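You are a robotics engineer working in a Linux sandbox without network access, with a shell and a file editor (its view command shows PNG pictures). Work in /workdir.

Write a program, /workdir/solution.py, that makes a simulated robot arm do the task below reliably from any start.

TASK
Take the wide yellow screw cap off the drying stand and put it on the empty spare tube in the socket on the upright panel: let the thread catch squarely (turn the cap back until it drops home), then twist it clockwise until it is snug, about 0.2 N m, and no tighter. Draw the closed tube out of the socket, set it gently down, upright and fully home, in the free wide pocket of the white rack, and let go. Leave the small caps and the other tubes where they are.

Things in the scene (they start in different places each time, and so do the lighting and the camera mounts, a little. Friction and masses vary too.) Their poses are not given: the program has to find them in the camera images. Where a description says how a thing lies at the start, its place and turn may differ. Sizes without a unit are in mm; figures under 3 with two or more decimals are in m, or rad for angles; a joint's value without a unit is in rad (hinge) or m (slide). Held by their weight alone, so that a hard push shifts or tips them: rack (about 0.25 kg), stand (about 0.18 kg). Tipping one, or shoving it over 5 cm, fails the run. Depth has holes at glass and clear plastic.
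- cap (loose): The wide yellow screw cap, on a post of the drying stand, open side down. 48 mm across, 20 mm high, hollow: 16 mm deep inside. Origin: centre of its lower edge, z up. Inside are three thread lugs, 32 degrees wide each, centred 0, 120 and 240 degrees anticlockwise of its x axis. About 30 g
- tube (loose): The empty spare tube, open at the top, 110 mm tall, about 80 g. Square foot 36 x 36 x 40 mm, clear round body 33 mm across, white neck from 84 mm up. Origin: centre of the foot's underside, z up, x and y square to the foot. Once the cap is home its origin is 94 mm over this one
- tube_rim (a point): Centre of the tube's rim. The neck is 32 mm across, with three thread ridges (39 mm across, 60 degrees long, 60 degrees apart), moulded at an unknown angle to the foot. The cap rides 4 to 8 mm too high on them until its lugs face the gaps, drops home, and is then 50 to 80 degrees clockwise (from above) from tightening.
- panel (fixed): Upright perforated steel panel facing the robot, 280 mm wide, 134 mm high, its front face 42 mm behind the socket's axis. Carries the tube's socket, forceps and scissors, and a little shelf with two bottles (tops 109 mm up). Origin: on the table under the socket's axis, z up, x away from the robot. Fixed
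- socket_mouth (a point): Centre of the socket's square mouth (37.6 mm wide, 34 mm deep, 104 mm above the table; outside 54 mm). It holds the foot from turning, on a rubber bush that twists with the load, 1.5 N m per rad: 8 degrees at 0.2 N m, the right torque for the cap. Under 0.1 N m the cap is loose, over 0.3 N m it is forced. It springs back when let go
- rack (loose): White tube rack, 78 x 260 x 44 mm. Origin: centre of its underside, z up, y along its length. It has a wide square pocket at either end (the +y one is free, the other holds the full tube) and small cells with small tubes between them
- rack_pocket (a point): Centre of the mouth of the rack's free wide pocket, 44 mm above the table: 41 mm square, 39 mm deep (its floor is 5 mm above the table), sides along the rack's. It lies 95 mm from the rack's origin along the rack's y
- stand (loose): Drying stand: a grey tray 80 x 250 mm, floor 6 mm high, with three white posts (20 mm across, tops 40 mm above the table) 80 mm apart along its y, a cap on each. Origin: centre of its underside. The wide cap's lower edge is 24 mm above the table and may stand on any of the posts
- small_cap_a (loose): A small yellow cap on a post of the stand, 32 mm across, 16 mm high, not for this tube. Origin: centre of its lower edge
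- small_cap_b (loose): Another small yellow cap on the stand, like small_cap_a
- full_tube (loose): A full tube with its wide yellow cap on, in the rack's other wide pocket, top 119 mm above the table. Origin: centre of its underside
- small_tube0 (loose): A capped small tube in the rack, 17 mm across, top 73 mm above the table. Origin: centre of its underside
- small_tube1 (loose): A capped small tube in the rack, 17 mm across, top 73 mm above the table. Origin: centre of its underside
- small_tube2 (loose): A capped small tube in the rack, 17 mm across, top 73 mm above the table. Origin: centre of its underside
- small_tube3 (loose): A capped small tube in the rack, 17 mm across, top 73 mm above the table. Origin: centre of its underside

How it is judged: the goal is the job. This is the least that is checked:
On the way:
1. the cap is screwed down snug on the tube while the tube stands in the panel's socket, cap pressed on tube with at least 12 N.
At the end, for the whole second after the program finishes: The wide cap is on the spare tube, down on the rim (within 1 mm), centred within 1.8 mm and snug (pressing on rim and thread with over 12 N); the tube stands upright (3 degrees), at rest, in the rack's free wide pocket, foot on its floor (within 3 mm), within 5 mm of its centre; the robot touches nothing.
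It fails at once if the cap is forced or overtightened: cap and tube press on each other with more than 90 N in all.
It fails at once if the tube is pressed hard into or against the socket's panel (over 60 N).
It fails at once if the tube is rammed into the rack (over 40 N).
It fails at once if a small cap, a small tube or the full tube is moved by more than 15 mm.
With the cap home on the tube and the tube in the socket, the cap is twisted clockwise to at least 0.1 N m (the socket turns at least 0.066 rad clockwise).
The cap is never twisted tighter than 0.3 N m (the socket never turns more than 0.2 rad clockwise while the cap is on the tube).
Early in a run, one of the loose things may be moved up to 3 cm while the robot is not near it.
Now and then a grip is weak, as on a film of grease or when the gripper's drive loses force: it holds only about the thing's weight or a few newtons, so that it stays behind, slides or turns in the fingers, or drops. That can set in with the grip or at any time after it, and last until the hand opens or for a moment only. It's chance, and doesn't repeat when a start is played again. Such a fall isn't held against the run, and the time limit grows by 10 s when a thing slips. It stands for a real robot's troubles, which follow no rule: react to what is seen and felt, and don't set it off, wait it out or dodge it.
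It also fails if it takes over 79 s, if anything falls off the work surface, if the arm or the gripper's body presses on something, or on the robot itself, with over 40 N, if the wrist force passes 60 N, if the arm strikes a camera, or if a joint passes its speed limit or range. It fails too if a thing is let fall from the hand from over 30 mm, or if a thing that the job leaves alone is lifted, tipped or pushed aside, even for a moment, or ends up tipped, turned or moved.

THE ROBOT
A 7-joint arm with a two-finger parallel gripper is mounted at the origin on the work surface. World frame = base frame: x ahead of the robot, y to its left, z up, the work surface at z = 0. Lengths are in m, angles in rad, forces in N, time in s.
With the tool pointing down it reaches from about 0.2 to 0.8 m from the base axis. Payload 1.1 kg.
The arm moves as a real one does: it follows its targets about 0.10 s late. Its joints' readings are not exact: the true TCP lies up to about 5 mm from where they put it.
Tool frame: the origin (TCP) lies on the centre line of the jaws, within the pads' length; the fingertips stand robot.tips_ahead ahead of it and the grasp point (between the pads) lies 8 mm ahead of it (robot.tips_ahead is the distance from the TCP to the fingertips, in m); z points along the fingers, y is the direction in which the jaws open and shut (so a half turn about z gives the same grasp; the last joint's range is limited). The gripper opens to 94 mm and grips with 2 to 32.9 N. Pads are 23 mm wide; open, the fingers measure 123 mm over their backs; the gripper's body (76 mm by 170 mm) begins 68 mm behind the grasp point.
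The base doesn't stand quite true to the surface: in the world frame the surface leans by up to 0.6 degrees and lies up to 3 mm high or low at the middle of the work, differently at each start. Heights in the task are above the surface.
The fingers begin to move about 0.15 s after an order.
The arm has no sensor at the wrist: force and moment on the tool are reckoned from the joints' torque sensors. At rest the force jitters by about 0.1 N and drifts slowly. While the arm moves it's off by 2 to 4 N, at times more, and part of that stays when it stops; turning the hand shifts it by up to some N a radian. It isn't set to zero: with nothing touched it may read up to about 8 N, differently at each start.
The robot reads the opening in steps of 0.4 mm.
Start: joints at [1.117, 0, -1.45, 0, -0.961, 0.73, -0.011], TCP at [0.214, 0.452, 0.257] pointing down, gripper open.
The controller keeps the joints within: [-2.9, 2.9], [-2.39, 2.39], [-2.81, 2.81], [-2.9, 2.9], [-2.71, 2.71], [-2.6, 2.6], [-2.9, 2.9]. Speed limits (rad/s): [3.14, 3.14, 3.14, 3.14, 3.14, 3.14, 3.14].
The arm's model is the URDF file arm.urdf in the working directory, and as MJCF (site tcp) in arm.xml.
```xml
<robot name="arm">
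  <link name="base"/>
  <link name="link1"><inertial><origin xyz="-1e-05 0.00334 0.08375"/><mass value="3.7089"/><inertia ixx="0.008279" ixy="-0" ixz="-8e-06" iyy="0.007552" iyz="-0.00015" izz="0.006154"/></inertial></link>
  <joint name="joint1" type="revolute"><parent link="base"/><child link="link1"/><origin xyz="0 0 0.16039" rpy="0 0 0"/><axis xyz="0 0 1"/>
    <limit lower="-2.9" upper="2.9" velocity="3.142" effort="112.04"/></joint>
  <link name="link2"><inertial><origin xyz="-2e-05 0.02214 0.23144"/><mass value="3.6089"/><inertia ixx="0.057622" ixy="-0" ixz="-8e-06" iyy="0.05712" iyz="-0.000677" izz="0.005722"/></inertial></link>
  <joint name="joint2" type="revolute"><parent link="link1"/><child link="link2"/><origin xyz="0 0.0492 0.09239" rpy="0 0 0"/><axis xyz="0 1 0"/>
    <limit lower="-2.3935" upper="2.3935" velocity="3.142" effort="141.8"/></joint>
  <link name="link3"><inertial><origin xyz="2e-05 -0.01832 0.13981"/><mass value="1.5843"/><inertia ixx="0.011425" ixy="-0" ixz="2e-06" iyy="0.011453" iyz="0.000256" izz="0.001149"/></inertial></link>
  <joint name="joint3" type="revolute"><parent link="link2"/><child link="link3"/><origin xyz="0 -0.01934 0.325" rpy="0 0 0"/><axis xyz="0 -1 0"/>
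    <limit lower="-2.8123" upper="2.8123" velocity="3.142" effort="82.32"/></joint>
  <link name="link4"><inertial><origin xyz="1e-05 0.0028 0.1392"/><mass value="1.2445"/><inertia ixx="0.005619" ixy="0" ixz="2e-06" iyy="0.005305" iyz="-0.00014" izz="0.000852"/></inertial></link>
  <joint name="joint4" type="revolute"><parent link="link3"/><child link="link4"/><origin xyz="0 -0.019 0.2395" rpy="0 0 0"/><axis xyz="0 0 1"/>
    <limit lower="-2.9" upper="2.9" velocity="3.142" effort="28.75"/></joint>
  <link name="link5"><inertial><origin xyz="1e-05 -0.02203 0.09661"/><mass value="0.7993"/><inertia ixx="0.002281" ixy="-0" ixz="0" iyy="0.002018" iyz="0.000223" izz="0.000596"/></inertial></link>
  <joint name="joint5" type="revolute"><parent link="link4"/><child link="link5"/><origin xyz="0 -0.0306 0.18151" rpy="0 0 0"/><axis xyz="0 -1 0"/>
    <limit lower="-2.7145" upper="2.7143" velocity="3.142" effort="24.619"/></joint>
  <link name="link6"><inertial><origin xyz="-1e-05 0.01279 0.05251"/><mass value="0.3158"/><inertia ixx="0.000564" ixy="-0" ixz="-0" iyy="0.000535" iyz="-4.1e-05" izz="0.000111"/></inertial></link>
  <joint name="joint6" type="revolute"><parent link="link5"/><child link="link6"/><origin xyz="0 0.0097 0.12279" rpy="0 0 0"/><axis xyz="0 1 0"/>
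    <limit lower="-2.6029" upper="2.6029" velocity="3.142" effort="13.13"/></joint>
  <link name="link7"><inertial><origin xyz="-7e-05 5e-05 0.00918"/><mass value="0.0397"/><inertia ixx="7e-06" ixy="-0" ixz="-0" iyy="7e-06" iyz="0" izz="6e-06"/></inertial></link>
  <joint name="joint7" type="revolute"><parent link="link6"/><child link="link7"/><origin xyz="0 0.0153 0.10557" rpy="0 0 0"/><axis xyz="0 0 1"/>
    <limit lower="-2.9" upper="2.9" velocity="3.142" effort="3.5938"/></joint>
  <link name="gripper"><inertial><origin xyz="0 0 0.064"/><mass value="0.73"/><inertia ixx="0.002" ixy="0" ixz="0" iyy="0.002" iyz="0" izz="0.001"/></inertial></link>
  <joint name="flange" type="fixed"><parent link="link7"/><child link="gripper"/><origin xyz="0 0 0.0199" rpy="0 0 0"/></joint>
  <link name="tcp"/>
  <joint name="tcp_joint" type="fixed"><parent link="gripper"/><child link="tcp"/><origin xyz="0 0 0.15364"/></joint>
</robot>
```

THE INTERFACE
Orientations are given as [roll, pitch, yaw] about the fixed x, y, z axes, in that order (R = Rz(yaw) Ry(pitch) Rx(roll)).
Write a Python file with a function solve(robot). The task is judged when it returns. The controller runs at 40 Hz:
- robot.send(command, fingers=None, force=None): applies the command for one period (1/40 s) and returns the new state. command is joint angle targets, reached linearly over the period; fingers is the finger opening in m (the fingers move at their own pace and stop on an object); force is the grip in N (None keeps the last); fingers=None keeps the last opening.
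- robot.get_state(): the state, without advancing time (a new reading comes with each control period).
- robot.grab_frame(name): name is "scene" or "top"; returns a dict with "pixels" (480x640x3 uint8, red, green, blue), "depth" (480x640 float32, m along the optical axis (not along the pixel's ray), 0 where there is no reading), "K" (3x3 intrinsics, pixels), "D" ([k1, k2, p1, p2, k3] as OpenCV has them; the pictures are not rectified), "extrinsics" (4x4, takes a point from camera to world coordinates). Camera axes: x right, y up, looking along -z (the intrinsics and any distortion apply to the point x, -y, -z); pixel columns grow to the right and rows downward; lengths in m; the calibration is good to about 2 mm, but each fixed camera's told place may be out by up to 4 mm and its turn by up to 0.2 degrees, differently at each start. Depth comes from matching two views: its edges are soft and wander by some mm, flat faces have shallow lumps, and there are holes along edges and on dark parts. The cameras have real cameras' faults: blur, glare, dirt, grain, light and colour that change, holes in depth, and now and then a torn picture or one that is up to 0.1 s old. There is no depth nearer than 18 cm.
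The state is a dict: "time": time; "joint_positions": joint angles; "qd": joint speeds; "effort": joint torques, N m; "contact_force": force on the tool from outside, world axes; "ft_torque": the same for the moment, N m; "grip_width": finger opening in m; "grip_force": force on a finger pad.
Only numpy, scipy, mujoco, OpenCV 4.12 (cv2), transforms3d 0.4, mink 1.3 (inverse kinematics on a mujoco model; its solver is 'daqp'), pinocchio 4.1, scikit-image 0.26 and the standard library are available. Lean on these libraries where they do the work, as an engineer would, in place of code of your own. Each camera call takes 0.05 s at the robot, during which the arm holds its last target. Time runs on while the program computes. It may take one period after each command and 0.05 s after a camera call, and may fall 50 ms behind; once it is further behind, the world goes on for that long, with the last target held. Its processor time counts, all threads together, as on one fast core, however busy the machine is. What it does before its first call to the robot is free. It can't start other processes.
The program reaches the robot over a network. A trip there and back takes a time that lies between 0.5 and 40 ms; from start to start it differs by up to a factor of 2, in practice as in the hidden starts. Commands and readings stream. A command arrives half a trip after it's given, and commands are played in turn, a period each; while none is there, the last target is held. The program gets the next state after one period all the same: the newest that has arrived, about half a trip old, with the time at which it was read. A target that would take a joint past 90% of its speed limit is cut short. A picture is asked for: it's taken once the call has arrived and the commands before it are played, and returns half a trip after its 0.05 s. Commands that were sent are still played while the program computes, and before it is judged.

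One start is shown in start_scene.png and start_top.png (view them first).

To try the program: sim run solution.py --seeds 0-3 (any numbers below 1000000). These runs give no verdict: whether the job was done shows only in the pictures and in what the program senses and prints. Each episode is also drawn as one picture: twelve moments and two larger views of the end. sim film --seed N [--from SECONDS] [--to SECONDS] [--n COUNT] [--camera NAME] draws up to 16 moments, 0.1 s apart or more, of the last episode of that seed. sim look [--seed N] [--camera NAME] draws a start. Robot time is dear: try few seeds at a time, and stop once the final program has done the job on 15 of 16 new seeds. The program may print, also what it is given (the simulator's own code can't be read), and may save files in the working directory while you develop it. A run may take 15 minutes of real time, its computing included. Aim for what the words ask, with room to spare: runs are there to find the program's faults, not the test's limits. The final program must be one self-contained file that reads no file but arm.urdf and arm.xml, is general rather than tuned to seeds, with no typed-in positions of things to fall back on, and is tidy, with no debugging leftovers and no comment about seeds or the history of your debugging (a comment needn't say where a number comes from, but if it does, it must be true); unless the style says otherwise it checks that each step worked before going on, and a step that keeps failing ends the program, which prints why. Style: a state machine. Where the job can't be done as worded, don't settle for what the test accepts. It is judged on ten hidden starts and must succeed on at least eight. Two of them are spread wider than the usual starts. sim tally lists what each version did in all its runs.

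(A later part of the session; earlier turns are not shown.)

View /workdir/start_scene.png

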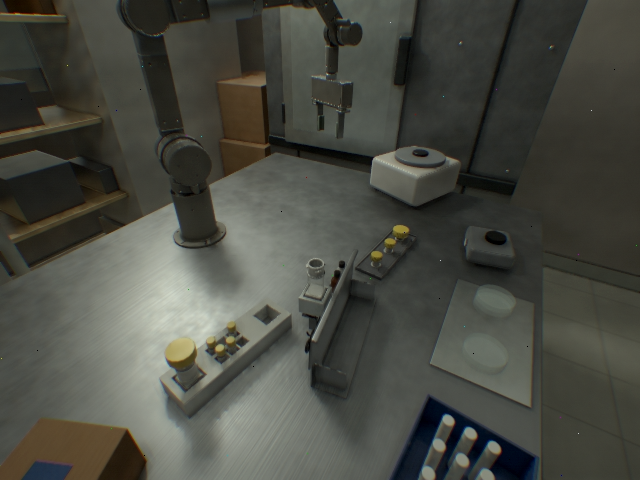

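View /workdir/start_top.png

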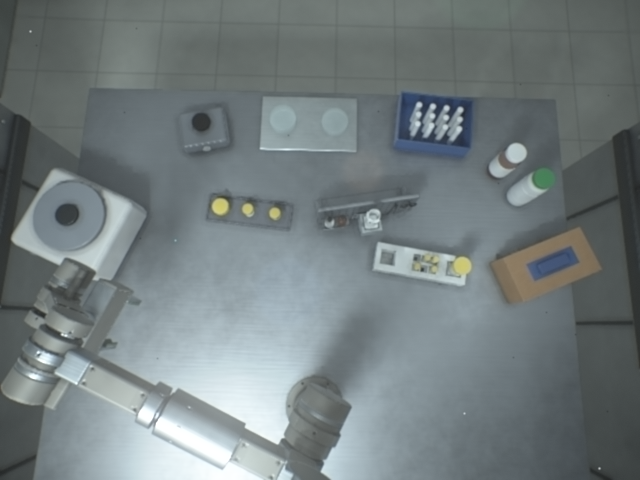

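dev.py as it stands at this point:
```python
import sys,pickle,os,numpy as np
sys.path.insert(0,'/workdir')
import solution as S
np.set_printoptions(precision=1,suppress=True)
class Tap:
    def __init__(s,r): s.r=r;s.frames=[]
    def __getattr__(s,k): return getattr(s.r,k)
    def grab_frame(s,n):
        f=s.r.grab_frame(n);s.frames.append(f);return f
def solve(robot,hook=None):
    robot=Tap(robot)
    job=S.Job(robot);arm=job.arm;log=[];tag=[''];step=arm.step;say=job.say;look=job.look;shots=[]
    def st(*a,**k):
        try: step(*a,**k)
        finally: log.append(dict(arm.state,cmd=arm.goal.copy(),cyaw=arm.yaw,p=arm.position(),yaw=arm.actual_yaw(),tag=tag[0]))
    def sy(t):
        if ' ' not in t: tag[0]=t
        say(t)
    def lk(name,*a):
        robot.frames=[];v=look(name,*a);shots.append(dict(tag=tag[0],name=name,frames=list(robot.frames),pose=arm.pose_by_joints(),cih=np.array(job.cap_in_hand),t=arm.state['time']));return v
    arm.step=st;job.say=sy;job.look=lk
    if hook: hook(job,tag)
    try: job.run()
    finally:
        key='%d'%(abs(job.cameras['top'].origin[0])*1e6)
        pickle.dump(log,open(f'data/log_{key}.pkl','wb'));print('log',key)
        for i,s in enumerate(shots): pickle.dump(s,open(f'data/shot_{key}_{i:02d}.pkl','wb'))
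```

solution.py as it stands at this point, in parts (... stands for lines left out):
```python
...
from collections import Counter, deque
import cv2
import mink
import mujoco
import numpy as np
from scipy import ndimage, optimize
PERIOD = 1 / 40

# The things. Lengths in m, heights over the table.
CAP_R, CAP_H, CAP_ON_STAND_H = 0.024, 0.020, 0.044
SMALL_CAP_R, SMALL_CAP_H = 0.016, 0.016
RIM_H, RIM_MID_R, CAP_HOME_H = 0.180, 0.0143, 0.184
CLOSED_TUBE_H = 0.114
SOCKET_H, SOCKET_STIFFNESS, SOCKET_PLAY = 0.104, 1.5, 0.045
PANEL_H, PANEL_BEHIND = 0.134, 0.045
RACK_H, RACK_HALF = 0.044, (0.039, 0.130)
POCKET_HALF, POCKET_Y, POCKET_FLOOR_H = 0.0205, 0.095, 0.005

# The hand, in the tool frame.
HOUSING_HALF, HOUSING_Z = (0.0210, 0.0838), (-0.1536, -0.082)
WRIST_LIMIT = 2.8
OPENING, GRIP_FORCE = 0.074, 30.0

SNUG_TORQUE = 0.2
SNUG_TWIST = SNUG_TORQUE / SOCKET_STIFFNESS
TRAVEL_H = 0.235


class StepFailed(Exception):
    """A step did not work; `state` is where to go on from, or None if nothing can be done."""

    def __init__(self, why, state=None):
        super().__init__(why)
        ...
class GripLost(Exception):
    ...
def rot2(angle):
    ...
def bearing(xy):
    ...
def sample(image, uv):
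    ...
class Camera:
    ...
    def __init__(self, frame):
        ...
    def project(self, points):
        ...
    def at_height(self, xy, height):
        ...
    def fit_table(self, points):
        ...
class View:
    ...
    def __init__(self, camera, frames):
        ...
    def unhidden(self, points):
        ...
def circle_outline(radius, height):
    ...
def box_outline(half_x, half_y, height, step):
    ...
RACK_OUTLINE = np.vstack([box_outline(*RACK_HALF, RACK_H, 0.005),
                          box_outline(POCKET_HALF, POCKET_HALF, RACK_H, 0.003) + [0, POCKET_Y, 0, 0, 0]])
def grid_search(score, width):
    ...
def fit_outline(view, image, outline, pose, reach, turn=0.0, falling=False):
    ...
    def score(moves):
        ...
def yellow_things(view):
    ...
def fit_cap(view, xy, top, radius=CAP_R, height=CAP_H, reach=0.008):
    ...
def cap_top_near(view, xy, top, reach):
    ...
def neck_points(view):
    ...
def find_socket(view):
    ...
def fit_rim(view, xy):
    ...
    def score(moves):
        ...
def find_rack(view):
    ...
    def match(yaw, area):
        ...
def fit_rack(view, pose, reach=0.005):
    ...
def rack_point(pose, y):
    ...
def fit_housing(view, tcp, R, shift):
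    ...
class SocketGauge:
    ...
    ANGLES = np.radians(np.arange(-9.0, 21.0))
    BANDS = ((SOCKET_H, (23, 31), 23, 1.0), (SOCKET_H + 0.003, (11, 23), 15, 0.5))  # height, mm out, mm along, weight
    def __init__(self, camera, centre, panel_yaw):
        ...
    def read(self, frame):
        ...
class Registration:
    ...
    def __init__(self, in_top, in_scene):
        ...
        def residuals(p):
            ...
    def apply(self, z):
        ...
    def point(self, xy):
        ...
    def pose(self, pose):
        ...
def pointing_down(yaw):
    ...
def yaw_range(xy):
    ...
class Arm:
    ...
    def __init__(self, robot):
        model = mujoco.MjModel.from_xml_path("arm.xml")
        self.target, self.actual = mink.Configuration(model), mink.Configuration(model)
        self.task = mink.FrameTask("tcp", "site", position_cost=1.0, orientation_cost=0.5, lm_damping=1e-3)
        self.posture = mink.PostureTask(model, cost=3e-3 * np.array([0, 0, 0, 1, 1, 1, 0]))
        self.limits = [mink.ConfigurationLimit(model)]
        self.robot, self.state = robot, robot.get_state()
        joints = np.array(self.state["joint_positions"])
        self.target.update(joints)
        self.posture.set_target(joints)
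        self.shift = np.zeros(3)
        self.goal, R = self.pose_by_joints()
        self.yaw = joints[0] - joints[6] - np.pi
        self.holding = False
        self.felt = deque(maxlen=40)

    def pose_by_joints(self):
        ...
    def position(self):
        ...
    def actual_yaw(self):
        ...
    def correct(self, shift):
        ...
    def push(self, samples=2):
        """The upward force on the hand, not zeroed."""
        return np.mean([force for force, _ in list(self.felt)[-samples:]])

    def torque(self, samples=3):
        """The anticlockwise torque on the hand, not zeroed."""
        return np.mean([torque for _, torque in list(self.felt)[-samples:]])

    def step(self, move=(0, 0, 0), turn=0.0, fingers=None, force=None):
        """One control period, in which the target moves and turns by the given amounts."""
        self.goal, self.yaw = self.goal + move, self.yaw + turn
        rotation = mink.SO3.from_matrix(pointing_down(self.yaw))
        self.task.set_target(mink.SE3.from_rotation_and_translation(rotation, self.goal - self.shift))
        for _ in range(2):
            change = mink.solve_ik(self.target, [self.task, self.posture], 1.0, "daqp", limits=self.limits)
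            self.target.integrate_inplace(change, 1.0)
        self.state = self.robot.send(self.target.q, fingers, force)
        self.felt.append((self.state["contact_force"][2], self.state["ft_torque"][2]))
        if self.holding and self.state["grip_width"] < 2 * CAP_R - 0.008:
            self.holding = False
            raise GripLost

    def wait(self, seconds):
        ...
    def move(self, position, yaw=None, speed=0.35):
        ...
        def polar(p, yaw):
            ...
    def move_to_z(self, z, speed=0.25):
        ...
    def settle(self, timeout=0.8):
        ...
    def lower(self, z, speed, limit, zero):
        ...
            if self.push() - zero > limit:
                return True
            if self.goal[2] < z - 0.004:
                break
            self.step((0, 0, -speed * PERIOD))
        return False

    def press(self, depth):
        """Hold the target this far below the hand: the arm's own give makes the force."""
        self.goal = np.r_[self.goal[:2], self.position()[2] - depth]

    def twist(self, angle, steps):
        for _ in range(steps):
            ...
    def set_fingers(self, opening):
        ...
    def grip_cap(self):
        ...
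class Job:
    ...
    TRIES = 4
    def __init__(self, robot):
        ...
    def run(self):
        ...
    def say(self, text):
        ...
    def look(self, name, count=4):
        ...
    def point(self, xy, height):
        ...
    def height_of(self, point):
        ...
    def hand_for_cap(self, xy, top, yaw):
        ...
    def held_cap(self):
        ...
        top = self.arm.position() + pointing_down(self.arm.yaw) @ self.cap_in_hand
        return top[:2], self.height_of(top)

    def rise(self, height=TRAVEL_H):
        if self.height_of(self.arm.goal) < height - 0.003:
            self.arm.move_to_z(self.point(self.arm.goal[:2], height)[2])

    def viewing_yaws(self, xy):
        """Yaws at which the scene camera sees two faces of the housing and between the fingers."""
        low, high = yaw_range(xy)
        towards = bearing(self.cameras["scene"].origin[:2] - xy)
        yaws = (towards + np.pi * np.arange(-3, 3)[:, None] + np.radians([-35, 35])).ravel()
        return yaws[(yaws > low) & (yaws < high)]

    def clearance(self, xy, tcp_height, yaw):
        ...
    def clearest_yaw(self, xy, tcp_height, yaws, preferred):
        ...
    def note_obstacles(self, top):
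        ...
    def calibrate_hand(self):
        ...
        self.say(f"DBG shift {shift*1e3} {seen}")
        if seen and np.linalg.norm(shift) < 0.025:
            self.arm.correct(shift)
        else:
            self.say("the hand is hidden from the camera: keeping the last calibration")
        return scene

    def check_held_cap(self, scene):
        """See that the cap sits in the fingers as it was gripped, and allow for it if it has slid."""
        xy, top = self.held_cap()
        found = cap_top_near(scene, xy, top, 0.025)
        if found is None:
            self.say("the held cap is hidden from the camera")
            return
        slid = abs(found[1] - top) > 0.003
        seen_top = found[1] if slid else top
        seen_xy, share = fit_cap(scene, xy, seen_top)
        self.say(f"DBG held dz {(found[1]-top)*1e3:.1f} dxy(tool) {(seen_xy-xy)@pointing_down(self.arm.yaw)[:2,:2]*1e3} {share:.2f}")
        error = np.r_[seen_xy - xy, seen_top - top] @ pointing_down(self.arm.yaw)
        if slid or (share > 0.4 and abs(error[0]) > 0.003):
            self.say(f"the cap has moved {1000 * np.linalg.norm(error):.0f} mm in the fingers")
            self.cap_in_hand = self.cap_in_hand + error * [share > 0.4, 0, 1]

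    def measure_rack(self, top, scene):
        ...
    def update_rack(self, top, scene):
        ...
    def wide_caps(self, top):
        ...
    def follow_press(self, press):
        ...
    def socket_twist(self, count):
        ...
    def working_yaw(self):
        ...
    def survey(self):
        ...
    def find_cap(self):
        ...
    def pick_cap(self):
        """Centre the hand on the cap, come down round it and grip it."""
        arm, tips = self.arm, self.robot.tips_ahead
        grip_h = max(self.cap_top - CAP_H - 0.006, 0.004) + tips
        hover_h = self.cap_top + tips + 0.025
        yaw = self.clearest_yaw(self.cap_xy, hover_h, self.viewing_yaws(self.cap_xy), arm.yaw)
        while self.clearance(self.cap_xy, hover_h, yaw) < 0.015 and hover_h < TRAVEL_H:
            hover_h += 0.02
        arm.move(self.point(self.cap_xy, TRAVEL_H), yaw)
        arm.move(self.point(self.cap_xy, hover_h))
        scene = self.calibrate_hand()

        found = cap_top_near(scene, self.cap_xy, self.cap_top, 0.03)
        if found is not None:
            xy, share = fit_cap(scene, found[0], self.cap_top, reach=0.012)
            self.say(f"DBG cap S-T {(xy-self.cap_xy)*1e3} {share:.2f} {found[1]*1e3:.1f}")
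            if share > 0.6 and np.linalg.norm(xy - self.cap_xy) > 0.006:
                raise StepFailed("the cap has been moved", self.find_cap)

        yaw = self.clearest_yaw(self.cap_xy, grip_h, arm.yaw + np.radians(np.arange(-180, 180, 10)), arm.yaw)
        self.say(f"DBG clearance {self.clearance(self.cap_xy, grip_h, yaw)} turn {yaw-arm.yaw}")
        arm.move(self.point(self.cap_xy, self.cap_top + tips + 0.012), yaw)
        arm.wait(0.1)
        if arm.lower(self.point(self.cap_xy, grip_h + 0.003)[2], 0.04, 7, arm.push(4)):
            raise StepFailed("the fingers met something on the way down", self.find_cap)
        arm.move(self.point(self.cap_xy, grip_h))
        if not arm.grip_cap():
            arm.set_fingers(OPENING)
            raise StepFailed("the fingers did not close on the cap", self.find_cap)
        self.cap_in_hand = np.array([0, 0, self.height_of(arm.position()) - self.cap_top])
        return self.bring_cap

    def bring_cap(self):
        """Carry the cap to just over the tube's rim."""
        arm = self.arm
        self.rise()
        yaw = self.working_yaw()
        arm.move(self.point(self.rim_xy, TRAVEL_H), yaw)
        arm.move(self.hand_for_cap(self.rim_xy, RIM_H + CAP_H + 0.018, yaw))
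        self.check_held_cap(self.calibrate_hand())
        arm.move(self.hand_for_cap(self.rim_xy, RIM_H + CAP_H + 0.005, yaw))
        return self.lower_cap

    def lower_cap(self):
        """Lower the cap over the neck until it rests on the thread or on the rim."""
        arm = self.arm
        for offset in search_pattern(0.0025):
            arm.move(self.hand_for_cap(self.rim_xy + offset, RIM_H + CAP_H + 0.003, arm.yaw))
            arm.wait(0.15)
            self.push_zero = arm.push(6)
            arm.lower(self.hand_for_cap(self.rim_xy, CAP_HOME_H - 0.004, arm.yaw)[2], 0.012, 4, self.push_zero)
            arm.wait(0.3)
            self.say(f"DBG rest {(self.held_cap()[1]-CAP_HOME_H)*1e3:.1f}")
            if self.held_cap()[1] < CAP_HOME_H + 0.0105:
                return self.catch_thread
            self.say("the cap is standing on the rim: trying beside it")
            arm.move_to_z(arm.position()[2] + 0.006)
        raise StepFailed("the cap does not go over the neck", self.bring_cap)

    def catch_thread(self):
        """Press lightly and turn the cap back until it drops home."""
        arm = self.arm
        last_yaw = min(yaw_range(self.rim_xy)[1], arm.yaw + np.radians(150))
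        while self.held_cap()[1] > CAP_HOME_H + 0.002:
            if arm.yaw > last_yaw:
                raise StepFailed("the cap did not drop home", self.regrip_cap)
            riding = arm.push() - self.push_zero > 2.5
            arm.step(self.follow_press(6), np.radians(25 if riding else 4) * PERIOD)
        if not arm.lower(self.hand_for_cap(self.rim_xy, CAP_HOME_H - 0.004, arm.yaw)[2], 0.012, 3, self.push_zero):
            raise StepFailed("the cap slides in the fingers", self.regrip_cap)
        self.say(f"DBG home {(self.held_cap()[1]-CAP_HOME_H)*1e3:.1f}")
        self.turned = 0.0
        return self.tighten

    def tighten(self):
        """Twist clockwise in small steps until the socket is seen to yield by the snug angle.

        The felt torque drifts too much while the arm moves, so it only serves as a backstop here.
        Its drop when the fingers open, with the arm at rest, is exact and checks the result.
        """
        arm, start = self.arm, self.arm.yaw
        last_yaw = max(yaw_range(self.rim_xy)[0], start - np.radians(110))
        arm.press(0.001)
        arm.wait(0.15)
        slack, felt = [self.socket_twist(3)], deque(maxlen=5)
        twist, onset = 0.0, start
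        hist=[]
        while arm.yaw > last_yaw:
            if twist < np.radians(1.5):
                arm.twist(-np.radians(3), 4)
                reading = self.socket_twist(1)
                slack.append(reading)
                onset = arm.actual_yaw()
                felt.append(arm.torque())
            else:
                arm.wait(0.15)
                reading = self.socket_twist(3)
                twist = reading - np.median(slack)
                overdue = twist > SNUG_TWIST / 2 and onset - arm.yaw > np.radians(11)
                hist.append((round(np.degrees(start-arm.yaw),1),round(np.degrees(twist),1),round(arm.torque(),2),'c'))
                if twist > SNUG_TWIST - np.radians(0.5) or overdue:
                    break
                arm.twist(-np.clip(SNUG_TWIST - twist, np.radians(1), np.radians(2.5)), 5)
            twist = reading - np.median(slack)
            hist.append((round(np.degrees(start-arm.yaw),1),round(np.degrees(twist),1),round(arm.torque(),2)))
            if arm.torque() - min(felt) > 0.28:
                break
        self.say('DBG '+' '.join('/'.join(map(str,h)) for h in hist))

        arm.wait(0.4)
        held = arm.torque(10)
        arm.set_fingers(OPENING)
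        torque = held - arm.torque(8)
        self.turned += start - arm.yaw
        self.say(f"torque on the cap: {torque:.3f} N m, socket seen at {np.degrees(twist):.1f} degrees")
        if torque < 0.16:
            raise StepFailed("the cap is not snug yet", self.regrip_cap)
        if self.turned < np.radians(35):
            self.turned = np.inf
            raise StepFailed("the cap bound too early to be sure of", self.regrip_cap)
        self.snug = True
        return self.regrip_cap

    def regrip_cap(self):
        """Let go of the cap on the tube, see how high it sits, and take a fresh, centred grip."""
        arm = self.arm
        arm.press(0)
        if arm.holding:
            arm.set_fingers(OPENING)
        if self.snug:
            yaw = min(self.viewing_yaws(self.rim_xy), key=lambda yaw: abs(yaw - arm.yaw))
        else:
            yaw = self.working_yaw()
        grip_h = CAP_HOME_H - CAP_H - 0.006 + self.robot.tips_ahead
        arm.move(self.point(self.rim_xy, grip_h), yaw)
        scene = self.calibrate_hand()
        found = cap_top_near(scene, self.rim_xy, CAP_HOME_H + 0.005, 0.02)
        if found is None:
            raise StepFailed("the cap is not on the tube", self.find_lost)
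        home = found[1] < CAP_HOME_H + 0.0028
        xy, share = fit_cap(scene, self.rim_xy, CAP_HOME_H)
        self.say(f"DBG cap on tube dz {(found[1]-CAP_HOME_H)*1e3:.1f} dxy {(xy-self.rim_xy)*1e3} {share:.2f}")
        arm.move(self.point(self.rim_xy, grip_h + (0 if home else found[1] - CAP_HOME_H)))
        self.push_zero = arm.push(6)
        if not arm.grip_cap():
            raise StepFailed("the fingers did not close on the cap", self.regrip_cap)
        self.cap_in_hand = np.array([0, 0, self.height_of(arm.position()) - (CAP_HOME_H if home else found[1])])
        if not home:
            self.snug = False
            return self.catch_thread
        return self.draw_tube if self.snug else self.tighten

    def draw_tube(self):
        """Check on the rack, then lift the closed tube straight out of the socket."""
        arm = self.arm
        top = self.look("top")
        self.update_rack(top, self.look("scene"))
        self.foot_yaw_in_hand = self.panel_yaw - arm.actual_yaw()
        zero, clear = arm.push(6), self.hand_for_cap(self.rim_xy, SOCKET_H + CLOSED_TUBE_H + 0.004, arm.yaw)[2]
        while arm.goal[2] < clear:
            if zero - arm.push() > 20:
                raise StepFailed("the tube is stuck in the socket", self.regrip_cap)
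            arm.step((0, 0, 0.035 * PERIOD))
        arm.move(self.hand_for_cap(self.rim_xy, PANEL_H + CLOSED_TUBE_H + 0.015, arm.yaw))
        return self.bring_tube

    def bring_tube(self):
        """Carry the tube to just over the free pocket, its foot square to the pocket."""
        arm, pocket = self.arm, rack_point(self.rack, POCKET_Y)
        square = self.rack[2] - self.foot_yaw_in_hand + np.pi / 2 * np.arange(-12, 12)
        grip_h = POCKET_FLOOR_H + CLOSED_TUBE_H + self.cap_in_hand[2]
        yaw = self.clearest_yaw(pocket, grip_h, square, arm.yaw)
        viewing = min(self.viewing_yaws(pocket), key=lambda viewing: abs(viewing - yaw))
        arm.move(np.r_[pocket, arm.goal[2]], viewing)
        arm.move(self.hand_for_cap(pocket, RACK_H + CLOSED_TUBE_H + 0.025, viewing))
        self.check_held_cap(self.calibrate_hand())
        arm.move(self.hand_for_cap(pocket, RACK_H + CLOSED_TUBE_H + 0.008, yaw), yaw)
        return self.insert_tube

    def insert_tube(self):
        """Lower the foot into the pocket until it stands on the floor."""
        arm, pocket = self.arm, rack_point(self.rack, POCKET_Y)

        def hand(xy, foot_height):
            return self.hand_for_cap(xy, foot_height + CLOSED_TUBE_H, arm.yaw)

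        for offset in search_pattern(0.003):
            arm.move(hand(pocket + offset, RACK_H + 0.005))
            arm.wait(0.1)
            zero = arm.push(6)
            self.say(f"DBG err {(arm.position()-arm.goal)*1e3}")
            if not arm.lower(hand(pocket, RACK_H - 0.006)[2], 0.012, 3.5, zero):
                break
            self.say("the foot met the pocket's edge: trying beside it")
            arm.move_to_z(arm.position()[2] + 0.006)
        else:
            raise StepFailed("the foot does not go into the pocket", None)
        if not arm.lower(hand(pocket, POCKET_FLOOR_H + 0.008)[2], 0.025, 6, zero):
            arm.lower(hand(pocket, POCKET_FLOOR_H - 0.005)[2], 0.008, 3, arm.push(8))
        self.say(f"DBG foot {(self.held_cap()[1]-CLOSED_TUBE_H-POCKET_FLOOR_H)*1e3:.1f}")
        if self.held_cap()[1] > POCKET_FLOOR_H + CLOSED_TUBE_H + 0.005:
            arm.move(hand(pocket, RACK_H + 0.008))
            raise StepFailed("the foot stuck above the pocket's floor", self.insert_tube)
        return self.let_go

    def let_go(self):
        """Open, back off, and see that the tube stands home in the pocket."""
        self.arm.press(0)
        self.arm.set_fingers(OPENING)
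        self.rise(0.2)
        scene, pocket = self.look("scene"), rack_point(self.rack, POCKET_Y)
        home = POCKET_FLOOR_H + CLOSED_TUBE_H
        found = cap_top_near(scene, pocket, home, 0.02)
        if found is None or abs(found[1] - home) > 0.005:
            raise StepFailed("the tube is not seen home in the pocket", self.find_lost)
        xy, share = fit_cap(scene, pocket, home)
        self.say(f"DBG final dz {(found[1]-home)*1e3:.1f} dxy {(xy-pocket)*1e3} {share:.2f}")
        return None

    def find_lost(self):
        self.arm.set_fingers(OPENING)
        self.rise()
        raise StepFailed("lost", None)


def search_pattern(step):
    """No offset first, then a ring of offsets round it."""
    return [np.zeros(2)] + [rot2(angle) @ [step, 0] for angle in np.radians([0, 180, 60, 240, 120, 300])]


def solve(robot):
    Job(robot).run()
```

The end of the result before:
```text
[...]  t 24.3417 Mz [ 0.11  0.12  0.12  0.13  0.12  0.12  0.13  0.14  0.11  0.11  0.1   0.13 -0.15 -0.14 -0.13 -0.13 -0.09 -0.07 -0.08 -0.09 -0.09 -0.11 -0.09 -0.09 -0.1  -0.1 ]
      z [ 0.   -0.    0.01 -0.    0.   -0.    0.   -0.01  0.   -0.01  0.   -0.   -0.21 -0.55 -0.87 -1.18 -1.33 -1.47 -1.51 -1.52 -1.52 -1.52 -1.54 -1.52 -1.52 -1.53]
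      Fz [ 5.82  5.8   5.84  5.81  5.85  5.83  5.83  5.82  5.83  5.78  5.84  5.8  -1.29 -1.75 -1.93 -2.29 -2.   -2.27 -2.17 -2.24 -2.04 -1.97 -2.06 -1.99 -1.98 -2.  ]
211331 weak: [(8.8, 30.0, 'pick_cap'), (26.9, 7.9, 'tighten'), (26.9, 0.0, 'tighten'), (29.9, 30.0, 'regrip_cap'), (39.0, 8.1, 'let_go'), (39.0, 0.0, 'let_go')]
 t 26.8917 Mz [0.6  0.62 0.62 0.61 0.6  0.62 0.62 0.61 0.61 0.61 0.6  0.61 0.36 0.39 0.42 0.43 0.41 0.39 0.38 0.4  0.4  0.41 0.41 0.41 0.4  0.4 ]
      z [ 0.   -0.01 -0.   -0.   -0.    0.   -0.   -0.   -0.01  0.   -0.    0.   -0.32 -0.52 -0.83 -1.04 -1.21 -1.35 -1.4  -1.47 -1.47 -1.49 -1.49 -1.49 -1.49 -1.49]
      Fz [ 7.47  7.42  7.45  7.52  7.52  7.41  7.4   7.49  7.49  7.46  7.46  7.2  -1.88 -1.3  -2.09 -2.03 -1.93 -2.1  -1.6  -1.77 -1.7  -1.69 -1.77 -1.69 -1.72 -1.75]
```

```bash
cd /workdir; cat > ed.py <<'E'
import re
class Ed:
    def __init__(s): s.s=open('solution.py').read()
    def rep(s,a,b):
        assert a in s.s,a
        s.s=s.s.replace(a,b)
    def method(s,name,new):
        m=re.search(r'    def %s\(.*?(?=\n    def |\n\n\n|\n    # ----)'%name,s.s,re.S);assert m,name
        s.s=s.s[:m.start()]+new.rstrip('\n')+('\n' if s.s[m.end():m.end()+3]!='\n\n\n' else '')+s.s[m.end():]
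    def save(s): open('solution.py','w').write(s.s)
E
python - <<'E'
from ed import *
e=Ed();rep,method=e.rep,e.method
rep("SNUG_TWIST = SNUG_TORQUE / SOCKET_STIFFNESS\n","SNUG_TWIST = SNUG_TORQUE / SOCKET_STIFFNESS\nSOCKET_SHARE = 0.65  # of the hand's turn, once the thread bites; the thread takes up the rest\n")
rep("SOCKET_H, SOCKET_STIFFNESS, SOCKET_PLAY = 0.104, 1.5, 0.045","SOCKET_H, SOCKET_STIFFNESS = 0.104, 1.5")
rep("""        self.felt = deque(maxlen=40)
""","""        self.felt = deque(maxlen=10)
        self.pad_forces = deque(maxlen=3)
""")
rep("""        if self.holding and self.state["grip_width"]""","""        self.pad_forces.append(self.state["grip_force"])
        if self.holding and self.state["grip_width"]""")
rep('''    def step(self, move''','''    def grip_is_weak(self):
        return max(self.pad_forces) < 0.85 * GRIP_FORCE

    def step(self, move''')
rep('''    def press(self, depth):''','''    def lift_out(self, distance, speed):
        """Lift the held thing off its seat. If it sticks or the grip weakens, set it back and return False."""
        seat, zero = self.goal[2], self.push(6)
        while self.position()[2] < seat + distance:
            if self.grip_is_weak() or zero - self.push() > 20:
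                self.move_to_z(seat)
                return False
            self.step((0, 0, speed * PERIOD))
        return True

    def press(self, depth):''')
method('check_held_cap','''    def check_held_cap(self, scene, tolerance):
        """See that the cap sits in the fingers as it was gripped, and allow for it if it has slid."""
        xy, top = self.held_cap()
        found = cap_top_near(scene, xy, top, 0.025)
        if found is None:
            self.say("the held cap is hidden from the camera")
            return
        seen_top = found[1] if abs(found[1] - top) > tolerance else top
        seen_xy, share = fit_cap(scene, xy, seen_top)
        self.say(f"DBG held dz {(found[1]-top)*1e3:.1f} dxy(tool) {(seen_xy-xy)@pointing_down(self.arm.yaw)[:2,:2]*1e3} {share:.2f}")
        slip = np.r_[seen_xy - xy, seen_top - top] @ pointing_down(self.arm.yaw)
        slip *= [share > 0.4 and abs(slip[0]) > tolerance, 0, 1]
        if slip.any():
            self.say(f"the cap has moved {1000 * np.linalg.norm(slip):.0f} mm in the fingers")
            self.cap_in_hand = self.cap_in_hand + slip
''')
rep("""        self.cap_in_hand = np.array([0, 0, self.height_of(arm.position()) - self.cap_top])
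        return self.bring_cap
""","""        self.cap_in_hand = np.array([0, 0, self.height_of(arm.position()) - self.cap_top])
        if not arm.lift_out(0.014, 0.05):
            arm.set_fingers(OPENING)
            raise StepFailed("the grip on the cap is weak", self.find_cap)
        return self.bring_cap
""")
rep("""0.018, yaw))
        self.check_held_cap(self.calibrate_hand())""","""0.018, yaw))
        self.check_held_cap(self.calibrate_hand(), 0.003)""")
rep("""        self.check_held_cap(self.calibrate_hand())
""","""        scene = self.calibrate_hand()
        if fit_rim(scene, self.rim_xy) is not None:
            self.snug = False
            raise StepFailed("the cap came away without the tube", self.bring_cap)
        self.check_held_cap(scene, 0.006)
""")
method('catch_thread','''    def catch_thread(self):
        """Press lightly and turn the cap back until it drops home."""
        arm = self.arm
        last_yaw = min(yaw_range(self.rim_xy)[1], arm.yaw + np.radians(150))
        while self.held_cap()[1] > CAP_HOME_H + 0.002:
            if arm.grip_is_weak():
                raise StepFailed("the grip on the cap is weak", self.regrip_cap)
            if arm.yaw > last_yaw:
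                raise StepFailed("the cap did not drop home", self.regrip_cap)
            riding = arm.push() - self.push_zero > 2.5
            arm.step(self.follow_press(6), np.radians(25 if riding else 4) * PERIOD)
        arm.lower(self.hand_for_cap(self.rim_xy, CAP_HOME_H - 0.004, arm.yaw)[2], 0.012, 3, self.push_zero)
        self.say(f"DBG home {(self.held_cap()[1]-CAP_HOME_H)*1e3:.1f}")
        if self.held_cap()[1] < CAP_HOME_H - 0.002:
            raise StepFailed("the cap has slid up in the fingers", self.regrip_cap)
        self.turned = 0.0
        return self.tighten
''')
method('tighten','''    def tighten(self):
        """Twist clockwise in small steps until the socket has yielded by the snug angle, and let go.

        The felt torque drifts by as much as the snug torque while the arm moves, so the camera is the
        gauge, with the hand's own turn since the thread bit as a second opinion. The drop of the felt
        torque as the fingers open then confirms that the load was real.
        """
        arm, start = self.arm, self.arm.yaw
        last_yaw = max(yaw_range(self.rim_xy)[0], start - np.radians(115))
        slack, seen, bite = [self.socket_twist(3)], 0.0, None
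        hist=[]
        while arm.yaw > last_yaw and not arm.grip_is_weak():
            if self.held_cap()[1] < CAP_HOME_H - 0.004:
                raise StepFailed("the cap has slid up in the fingers", self.regrip_cap)
            arm.press(0.0013)
            if seen < np.radians(1.5):
                arm.twist(-np.radians(3), 4)
                slack.append(self.socket_twist(1))
                seen, bite = slack[-1] - np.median(slack), None
                hist.append('%.1f'%np.degrees(seen))
                continue
            arm.wait(0.15)
            seen = self.socket_twist(3) - np.median(slack)
            bite = bite or (arm.yaw, seen)
            reckoned = bite[1] + SOCKET_SHARE * (bite[0] - arm.yaw)
            to_go = SNUG_TWIST - max((seen + reckoned) / 2, max(seen, reckoned) - np.radians(1))
            hist.append('[%.1f: %.1f %.1f]'%tuple(np.degrees([start-arm.yaw,seen,reckoned])))
            if to_go < np.radians(0.35):
                break
            arm.twist(-min(to_go / 0.8, np.radians(2.5)), 5)
        self.say('DBG '+' '.join(hist))

        arm.wait(0.3)
        felt = arm.torque(8)
        arm.set_fingers(OPENING)
        felt -= arm.torque(8)
        self.turned += start - arm.yaw
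        self.say(f"torque on the cap: {seen * SOCKET_STIFFNESS:.2f} N m seen, {felt:.2f} N m felt")
        if seen < 0.75 * SNUG_TWIST or felt < 0.5 * SNUG_TORQUE:
            raise StepFailed("the cap is not snug yet", self.regrip_cap)
        if self.turned < np.radians(35):
            self.turned = np.inf
            raise StepFailed("the cap bound so early that it may be cross-threaded", self.regrip_cap)
        self.snug = True
        return self.regrip_cap
''')
rep("""        arm.move(self.point(self.rim_xy, grip_h + (0 if home""","""        if self.snug:
            self.update_rack(self.look("top"), scene)
        arm.move(self.point(self.rim_xy, grip_h + (0 if home""")
method('draw_tube','''    def draw_tube(self):
        """Lift the closed tube straight out of the socket."""
        arm = self.arm
        self.foot_yaw_in_hand = self.panel_yaw - arm.actual_yaw()
        if not arm.lift_out(0.028, 0.04):
            raise StepFailed("the tube does not come with the hand", self.regrip_cap)
        return self.bring_tube
''')
rep("""        arm.move(np.r_[pocket, arm.goal[2]], viewing)
""","""        self.rise(PANEL_H + CLOSED_TUBE_H + self.cap_in_hand[2] + 0.015)
        arm.move(np.r_[pocket, arm.goal[2]], viewing)
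""")
rep("""        return self.let_go
""","""        found = cap_top_near(self.look("scene"), pocket, RACK_H + CLOSED_TUBE_H, 0.015)
        if found is not None:
            self.cap_in_hand[2] -= found[1] - self.held_cap()[1]
            raise StepFailed("the tube has slid up in the fingers", self.insert_tube)
        return self.let_go
""")
method('find_lost','''    def find_lost(self):
        """Find out where the cap, or the closed tube, has ended up."""
        arm, pocket = self.arm, rack_point(self.rack, POCKET_Y)
        lost_at = arm.goal[:2]
        arm.set_fingers(OPENING)
        self.rise()
        if cap_top_near(self.look("scene"), self.rim_xy, CAP_HOME_H + 0.004, 0.012) is not None:
            arm.move(self.point(self.rim_xy, TRAVEL_H))
            return self.regrip_cap
        for swing in (0.7, -0.7):
            self.swing_to(rot2(swing) @ lost_at * 0.42 / np.linalg.norm(lost_at))
            top = self.look("top")
            for xy, height in self.wide_caps(top):
                self.cap_xy = self.registration.point(xy)
                self.say(f"DBG found {self.cap_xy*1e3} {height}")
                if np.linalg.norm(self.cap_xy - pocket) < 0.01 and abs(height - TUBE_IN_RACK_H) < 0.005:
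                    return None
                if not self.snug:
                    return self.find_cap
        raise StepFailed("the cap is nowhere to be seen")
''')
rep("""        self.rise(0.2)
        scene, pocket = self.look("scene"), rack_point(self.rack, POCKET_Y)
        home = POCKET_FLOOR_H + CLOSED_TUBE_H
""","""        self.rise(0.2)
        scene, pocket = self.look("scene"), rack_point(self.rack, POCKET_Y)
        home = TUBE_IN_RACK_H
""")
rep("POCKET_FLOOR_H + CLOSED_TUBE_H","TUBE_IN_RACK_H")
rep("0.0205, 0.095, 0.005\n","0.0205, 0.095, 0.005\nTUBE_IN_RACK_H = POCKET_FLOOR_H + CLOSED_TUBE_H\n")
rep('''    def viewing_yaws(''','''    def swing_to(self, xy):
        """Travel to xy, bringing the wrist to the middle of its range."""
        self.arm.move(self.point(xy, TRAVEL_H), np.mean(yaw_range(xy)))
        self.arm.wait(0.1)

    def viewing_yaws(''')
e.save()
s=open('dev.py').read()
s=s.replace("    try: job.run()\n","""    try:
        job.run()
        if tag[0]=='let_go' and arm.state['time']<70:
            pk=S.rack_point(job.rack,S.POCKET_Y);job.rise();job.swing_to(S.rot2(.6)@pk);T=look('top')
            r=job.measure_rack(T,look('scene'));c=job.registration.point(S.fit_cap(T,pk,.119)[0])
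            print('CHECK cap-pocket (top cam)',(c-S.rack_point(r,S.POCKET_Y))*1e3,'rack moved',(r-job.rack)*[1e3,1e3,57.3])
""")
s=s.replace("        for i,s in enumerate(shots)","""        g=[l['grip_force'] for l in log];print('WEAK',[(round(log[i]['time'],1),round(g[i+6],1),log[i]['tag']) for i in range(1,len(g)-8) if g[i-1]>=25.5>g[i] and g[i+6]>.3])
        if os.path.exists('keep'):
          for i,s in enumerate(shots)""")
open('dev.py','w').write(s)
E
sim run dev.py --seeds 4-9 | grep -v "DBG \(reg\|rack\|err\|clear\|shift\)" | grep -v "s  [a-z_]*$"
```

```text
seed 4: ran (44.43 s, 0.14 s of it while the program computed)
  peaks (forces smoothed over 0.04 s; joint_speed as a share of its limit): {'wrist_N': 12.08, 'joint_speed': 0.67}
  printed:
      9.0 s  DBG cap S-T [0.5 0.1] 0.85 43.2
     16.9 s  DBG held dz -0.7 dxy(tool) [-0.4 -1.4] 0.79
     19.6 s  DBG rest 4.8
     22.4 s  DBG home -0.1
     28.7 s  DBG 0.1 1.1 0.8 0.2 0.2 0.3 0.2 0.2 0.3 0.3 0.2 0.0 0.1 0.0 -0.2 -0.3 0.1 -0.1 0.0 -0.0 -0.2 0.1 1.2 3.4 [72.0: 4.3 4.3] [74.5: 7.5 5.9] [75.7: 7.5 6.7] [76.4: 9.0 7.1]
     29.8 s  torque on the cap: 0.24 N m seen, 0.19 N m felt
     31.8 s  DBG cap on tube dz -0.8 dxy [ 0.7 -0.1] 1.00
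     37.3 s  DBG held dz -1.9 dxy(tool) [-2.6 -2. ] 0.77
     41.2 s  DBG foot 0.4
     42.8 s  DBG final dz -1.9 dxy [ 0.8 -3.8] 1.00
    log 208964
    WEAK []
seed 5: ran (52.23 s, 0.13 s of it while the program computed)
  peaks (forces smoothed over 0.04 s; joint_speed as a share of its limit): {'wrist_N': 14.04, 'joint_speed': 0.6}
  printed:
      5.7 s  DBG cap S-T [0.2 0.6] 1.00 42.8
     12.3 s  DBG held dz -0.5 dxy(tool) [ 0.3 -0.6] 0.81
     14.3 s  DBG rest 11.9
     14.3 s  the cap is standing on the rim: trying beside it
     16.9 s  DBG rest 5.0
     21.0 s  DBG home 1.3
     25.4 s  DBG 0.1 0.7 0.2 0.2 0.0 0.1 0.1 1.3 1.2 1.6 [30.0: 1.9 1.9] [32.5: 2.5 3.5] [35.0: 2.0 5.1] [37.5: 1.5 6.7] [39.9: 1.6 8.3] [40.3: 2.1 8.6]
     26.4 s  torque on the cap: 0.06 N m seen, -0.05 N m felt
     26.4 s  tighten failed: the cap is not snug yet
     28.1 s  DBG cap on tube dz -0.2 dxy [ 2.2 -0.6] 1.00
     32.6 s  DBG -0.0 0.3 0.3 0.1 0.5 0.4 0.5 0.4 0.3 1.2 1.8 [33.0: 3.0 3.0] [35.5: 4.5 4.7] [38.0: 6.6 6.3] [39.5: 7.5 7.3]
     33.7 s  torque on the cap: 0.20 N m seen, 0.31 N m felt
     35.4 s  DBG cap on tube dz -0.2 dxy [-0.1 -1.8] 1.00
     40.2 s  DBG held dz 0.1 dxy(tool) [-2.4 -1. ] 0.81
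     44.1 s  DBG foot 1.0
     44.1 s  insert_tube failed: the tube has slid up in the fingers
     46.2 s  DBG foot 30.3
     46.6 s  insert_tube failed: the foot stuck above the pocket's floor
     48.3 s  DBG foot 30.3
     48.8 s  insert_tube failed: the foot stuck above the pocket's floor
     50.5 s  DBG foot 30.3
     50.9 s  insert_tube failed: the foot stuck above the pocket's floor
     50.9 s  giving up: the foot stuck above the pocket's floor
    log 209993
    WEAK []
seed 6: ran (47.53 s, 0.12 s of it while the program computed)
  peaks (forces smoothed over 0.04 s; joint_speed as a share of its limit): {'wrist_N': 11.86, 'joint_speed': 0.59}
  printed:
      5.8 s  DBG cap S-T [-0.3  0.5] 1.00 42.4
     12.5 s  DBG held dz -0.2 dxy(tool) [-0.5 -2.1] 0.81
     15.2 s  DBG rest 3.6
     19.4 s  DBG home 0.7
     25.3 s  DBG 0.3 4.6 [6.0: -8.4 -8.4] -7.3 -9.6 3.3 [17.5: -8.4 -8.4] -9.9 -6.3 -2.0 -2.4 -0.1 1.0 0.0 2.4 [44.0: 2.0 2.0] [46.5: -2.4 3.7] -3.3 -2.7 -1.0 -1.5 0.4 8.1 [67.0: 11.0 11.0]
     26.4 s  torque on the cap: 0.29 N m seen, 0.07 N m felt
     26.4 s  tighten failed: the cap is not snug yet
     28.3 s  DBG cap on tube dz -1.7 dxy [ 0.8 -2.6] 1.00
     32.2 s  DBG 0.0 0.2 0.9 0.6 0.2 4.2 [18.0: 4.4 4.4] [20.5: 6.7 6.0] [22.1: 7.2 7.0] [22.8: 7.5 7.5]
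     33.3 s  torque on the cap: 0.20 N m seen, 0.29 N m felt
     35.4 s  DBG cap on tube dz -1.5 dxy [ 1.6 -0.7] 1.00
     40.4 s  DBG held dz -2.3 dxy(tool) [-1.  -2.6] 0.81
     44.3 s  DBG foot 1.0
     45.9 s  DBG final dz 0.5 dxy [ 0.2 -1. ] 1.00
    log 246785
    WEAK []
seed 7: ran (39.51 s, 0.15 s of it while the program computed)
  peaks (forces smoothed over 0.04 s; joint_speed as a share of its limit): {'wrist_N': 7.95, 'joint_speed': 0.64}
  printed:
      7.1 s  DBG cap S-T [ 0.2 -0.2] 0.90 43.5
     15.7 s  DBG held dz -0.6 dxy(tool) [-2.   0.5] 0.79
     18.2 s  DBG rest 6.1
     19.3 s  DBG home -0.7
     24.4 s  DBG 0.9 0.6 0.3 0.0 -0.1 -0.6 -0.7 -0.6 0.1 0.0 -0.5 -0.6 -0.1 -0.1 -0.0 -0.7 -2.8 -3.2 -3.0 -3.3 -4.3 -4.5 -4.4 -4.4 -4.0 24.6 [78.0: 24.6 24.6]
     25.4 s  torque on the cap: 0.64 N m seen, 0.24 N m felt
     27.2 s  DBG cap on tube dz -0.8 dxy [0.7 0.3] 1.00
     32.4 s  DBG held dz -3.1 dxy(tool) [-3.9  1.2] 0.85
     36.3 s  DBG foot 1.2
     37.9 s  DBG final dz -2.3 dxy [ 0.5 -3.7] 1.00
    log 192297
    WEAK []
seed 8: ran (56.24 s, 0.17 s of it while the program computed)
  peaks (forces smoothed over 0.04 s; joint_speed as a share of its limit): {'wrist_N': 29.89, 'joint_speed': 0.42}
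  printed:
      6.5 s  DBG cap S-T [-20.3  16.1] 0.79 72.4
      6.5 s  pick_cap failed: the cap has been moved
     10.7 s  DBG cap S-T [-21.   16.7] 0.83 72.2
     10.7 s  pick_cap failed: the cap has been moved
     16.5 s  DBG cap S-T [-0.   0.1] 1.00 44.2
     23.1 s  DBG held dz -0.1 dxy(tool) [ 0.5 -0.6] 0.77
     25.6 s  DBG rest 5.9
     28.0 s  DBG home 0.6
     34.2 s  DBG 0.2 0.5 0.3 0.0 0.0 0.0 0.0 0.0 -0.0 0.1 0.2 0.4 0.3 0.3 0.2 0.3 0.3 0.1 0.3 0.2 0.2 0.8 1.1 2.6 [72.0: 3.7 3.7] [74.5: 5.3 5.3] [77.0: 7.0 6.9] [77.9: 7.4 7.5]
     35.2 s  torque on the cap: 0.19 N m seen, 0.16 N m felt
     37.4 s  DBG cap on tube dz -0.4 dxy [1.1 1. ] 0.98
     42.5 s  DBG held dz 0.2 dxy(tool) [ 1.3 -0.7] 0.83
     46.9 s  DBG foot 0.1
     46.9 s  insert_tube failed: the tube has slid up in the fingers
     47.9 s  the foot met the pocket's edge: trying beside it
     49.1 s  the foot met the pocket's edge: trying beside it
     50.3 s  the foot met the pocket's edge: trying beside it
     51.3 s  the foot met the pocket's edge: trying beside it
     52.3 s  the foot met the pocket's edge: trying beside it
     53.5 s  the foot met the pocket's edge: trying beside it
     54.5 s  the foot met the pocket's edge: trying beside it
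     54.9 s  insert_tube failed: the foot does not go into the pocket
     54.9 s  giving up: the foot does not go into the pocket
    log 236187
    WEAK []
seed 9: ran (41.78 s, 0.12 s of it while the program computed)
  peaks (forces smoothed over 0.04 s; joint_speed as a share of its limit): {'wrist_N': 8.87, 'joint_speed': 0.64}
  printed:
      5.3 s  DBG cap S-T [-0.1  0.5] 1.00 44.8
     12.6 s  DBG held dz -1.0 dxy(tool) [-0.6 -0.6] 0.81
     14.9 s  DBG rest 7.5
     15.5 s  DBG home 1.4
     21.7 s  DBG 0.1 0.0 0.1 0.1 0.1 0.1 0.0 0.0 0.0 0.0 0.0 0.1 0.1 0.1 0.1 0.1 0.1 0.1 0.1 0.5 1.9 [63.0: 2.7 2.7] [65.5: 3.7 4.3] [68.0: 4.9 5.9] [70.5: 6.3 7.5] [71.4: 6.8 8.1]
     22.7 s  torque on the cap: 0.18 N m seen, 0.11 N m felt
     24.5 s  DBG cap on tube dz 0.5 dxy [-0.6 -0.5] 1.00
     29.7 s  DBG held dz 0.5 dxy(tool) [-2.6 -1.8] 0.85
     31.4 s  the foot met the pocket's edge: trying beside it
     33.0 s  the foot met the pocket's edge: trying beside it
     34.6 s  the foot met the pocket's edge: trying beside it
     38.6 s  DBG foot 0.3
     40.2 s  DBG final dz 0.8 dxy [-0.3  0.4] 1.00
    log 217439
    WEAK []
seed 4 drawn, picture: /workdir/pics/film_31_4.png
seed 5 drawn, picture: /workdir/pics/film_31_5.png
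seed 6 drawn, picture: /workdir/pics/film_31_6.png
seed 7 drawn, picture: /workdir/pics/film_31_7.png
seed 8 drawn, picture: /workdir/pics/film_31_8.png
seed 9 drawn, picture: /workdir/pics/film_31_9.png
6 run
```

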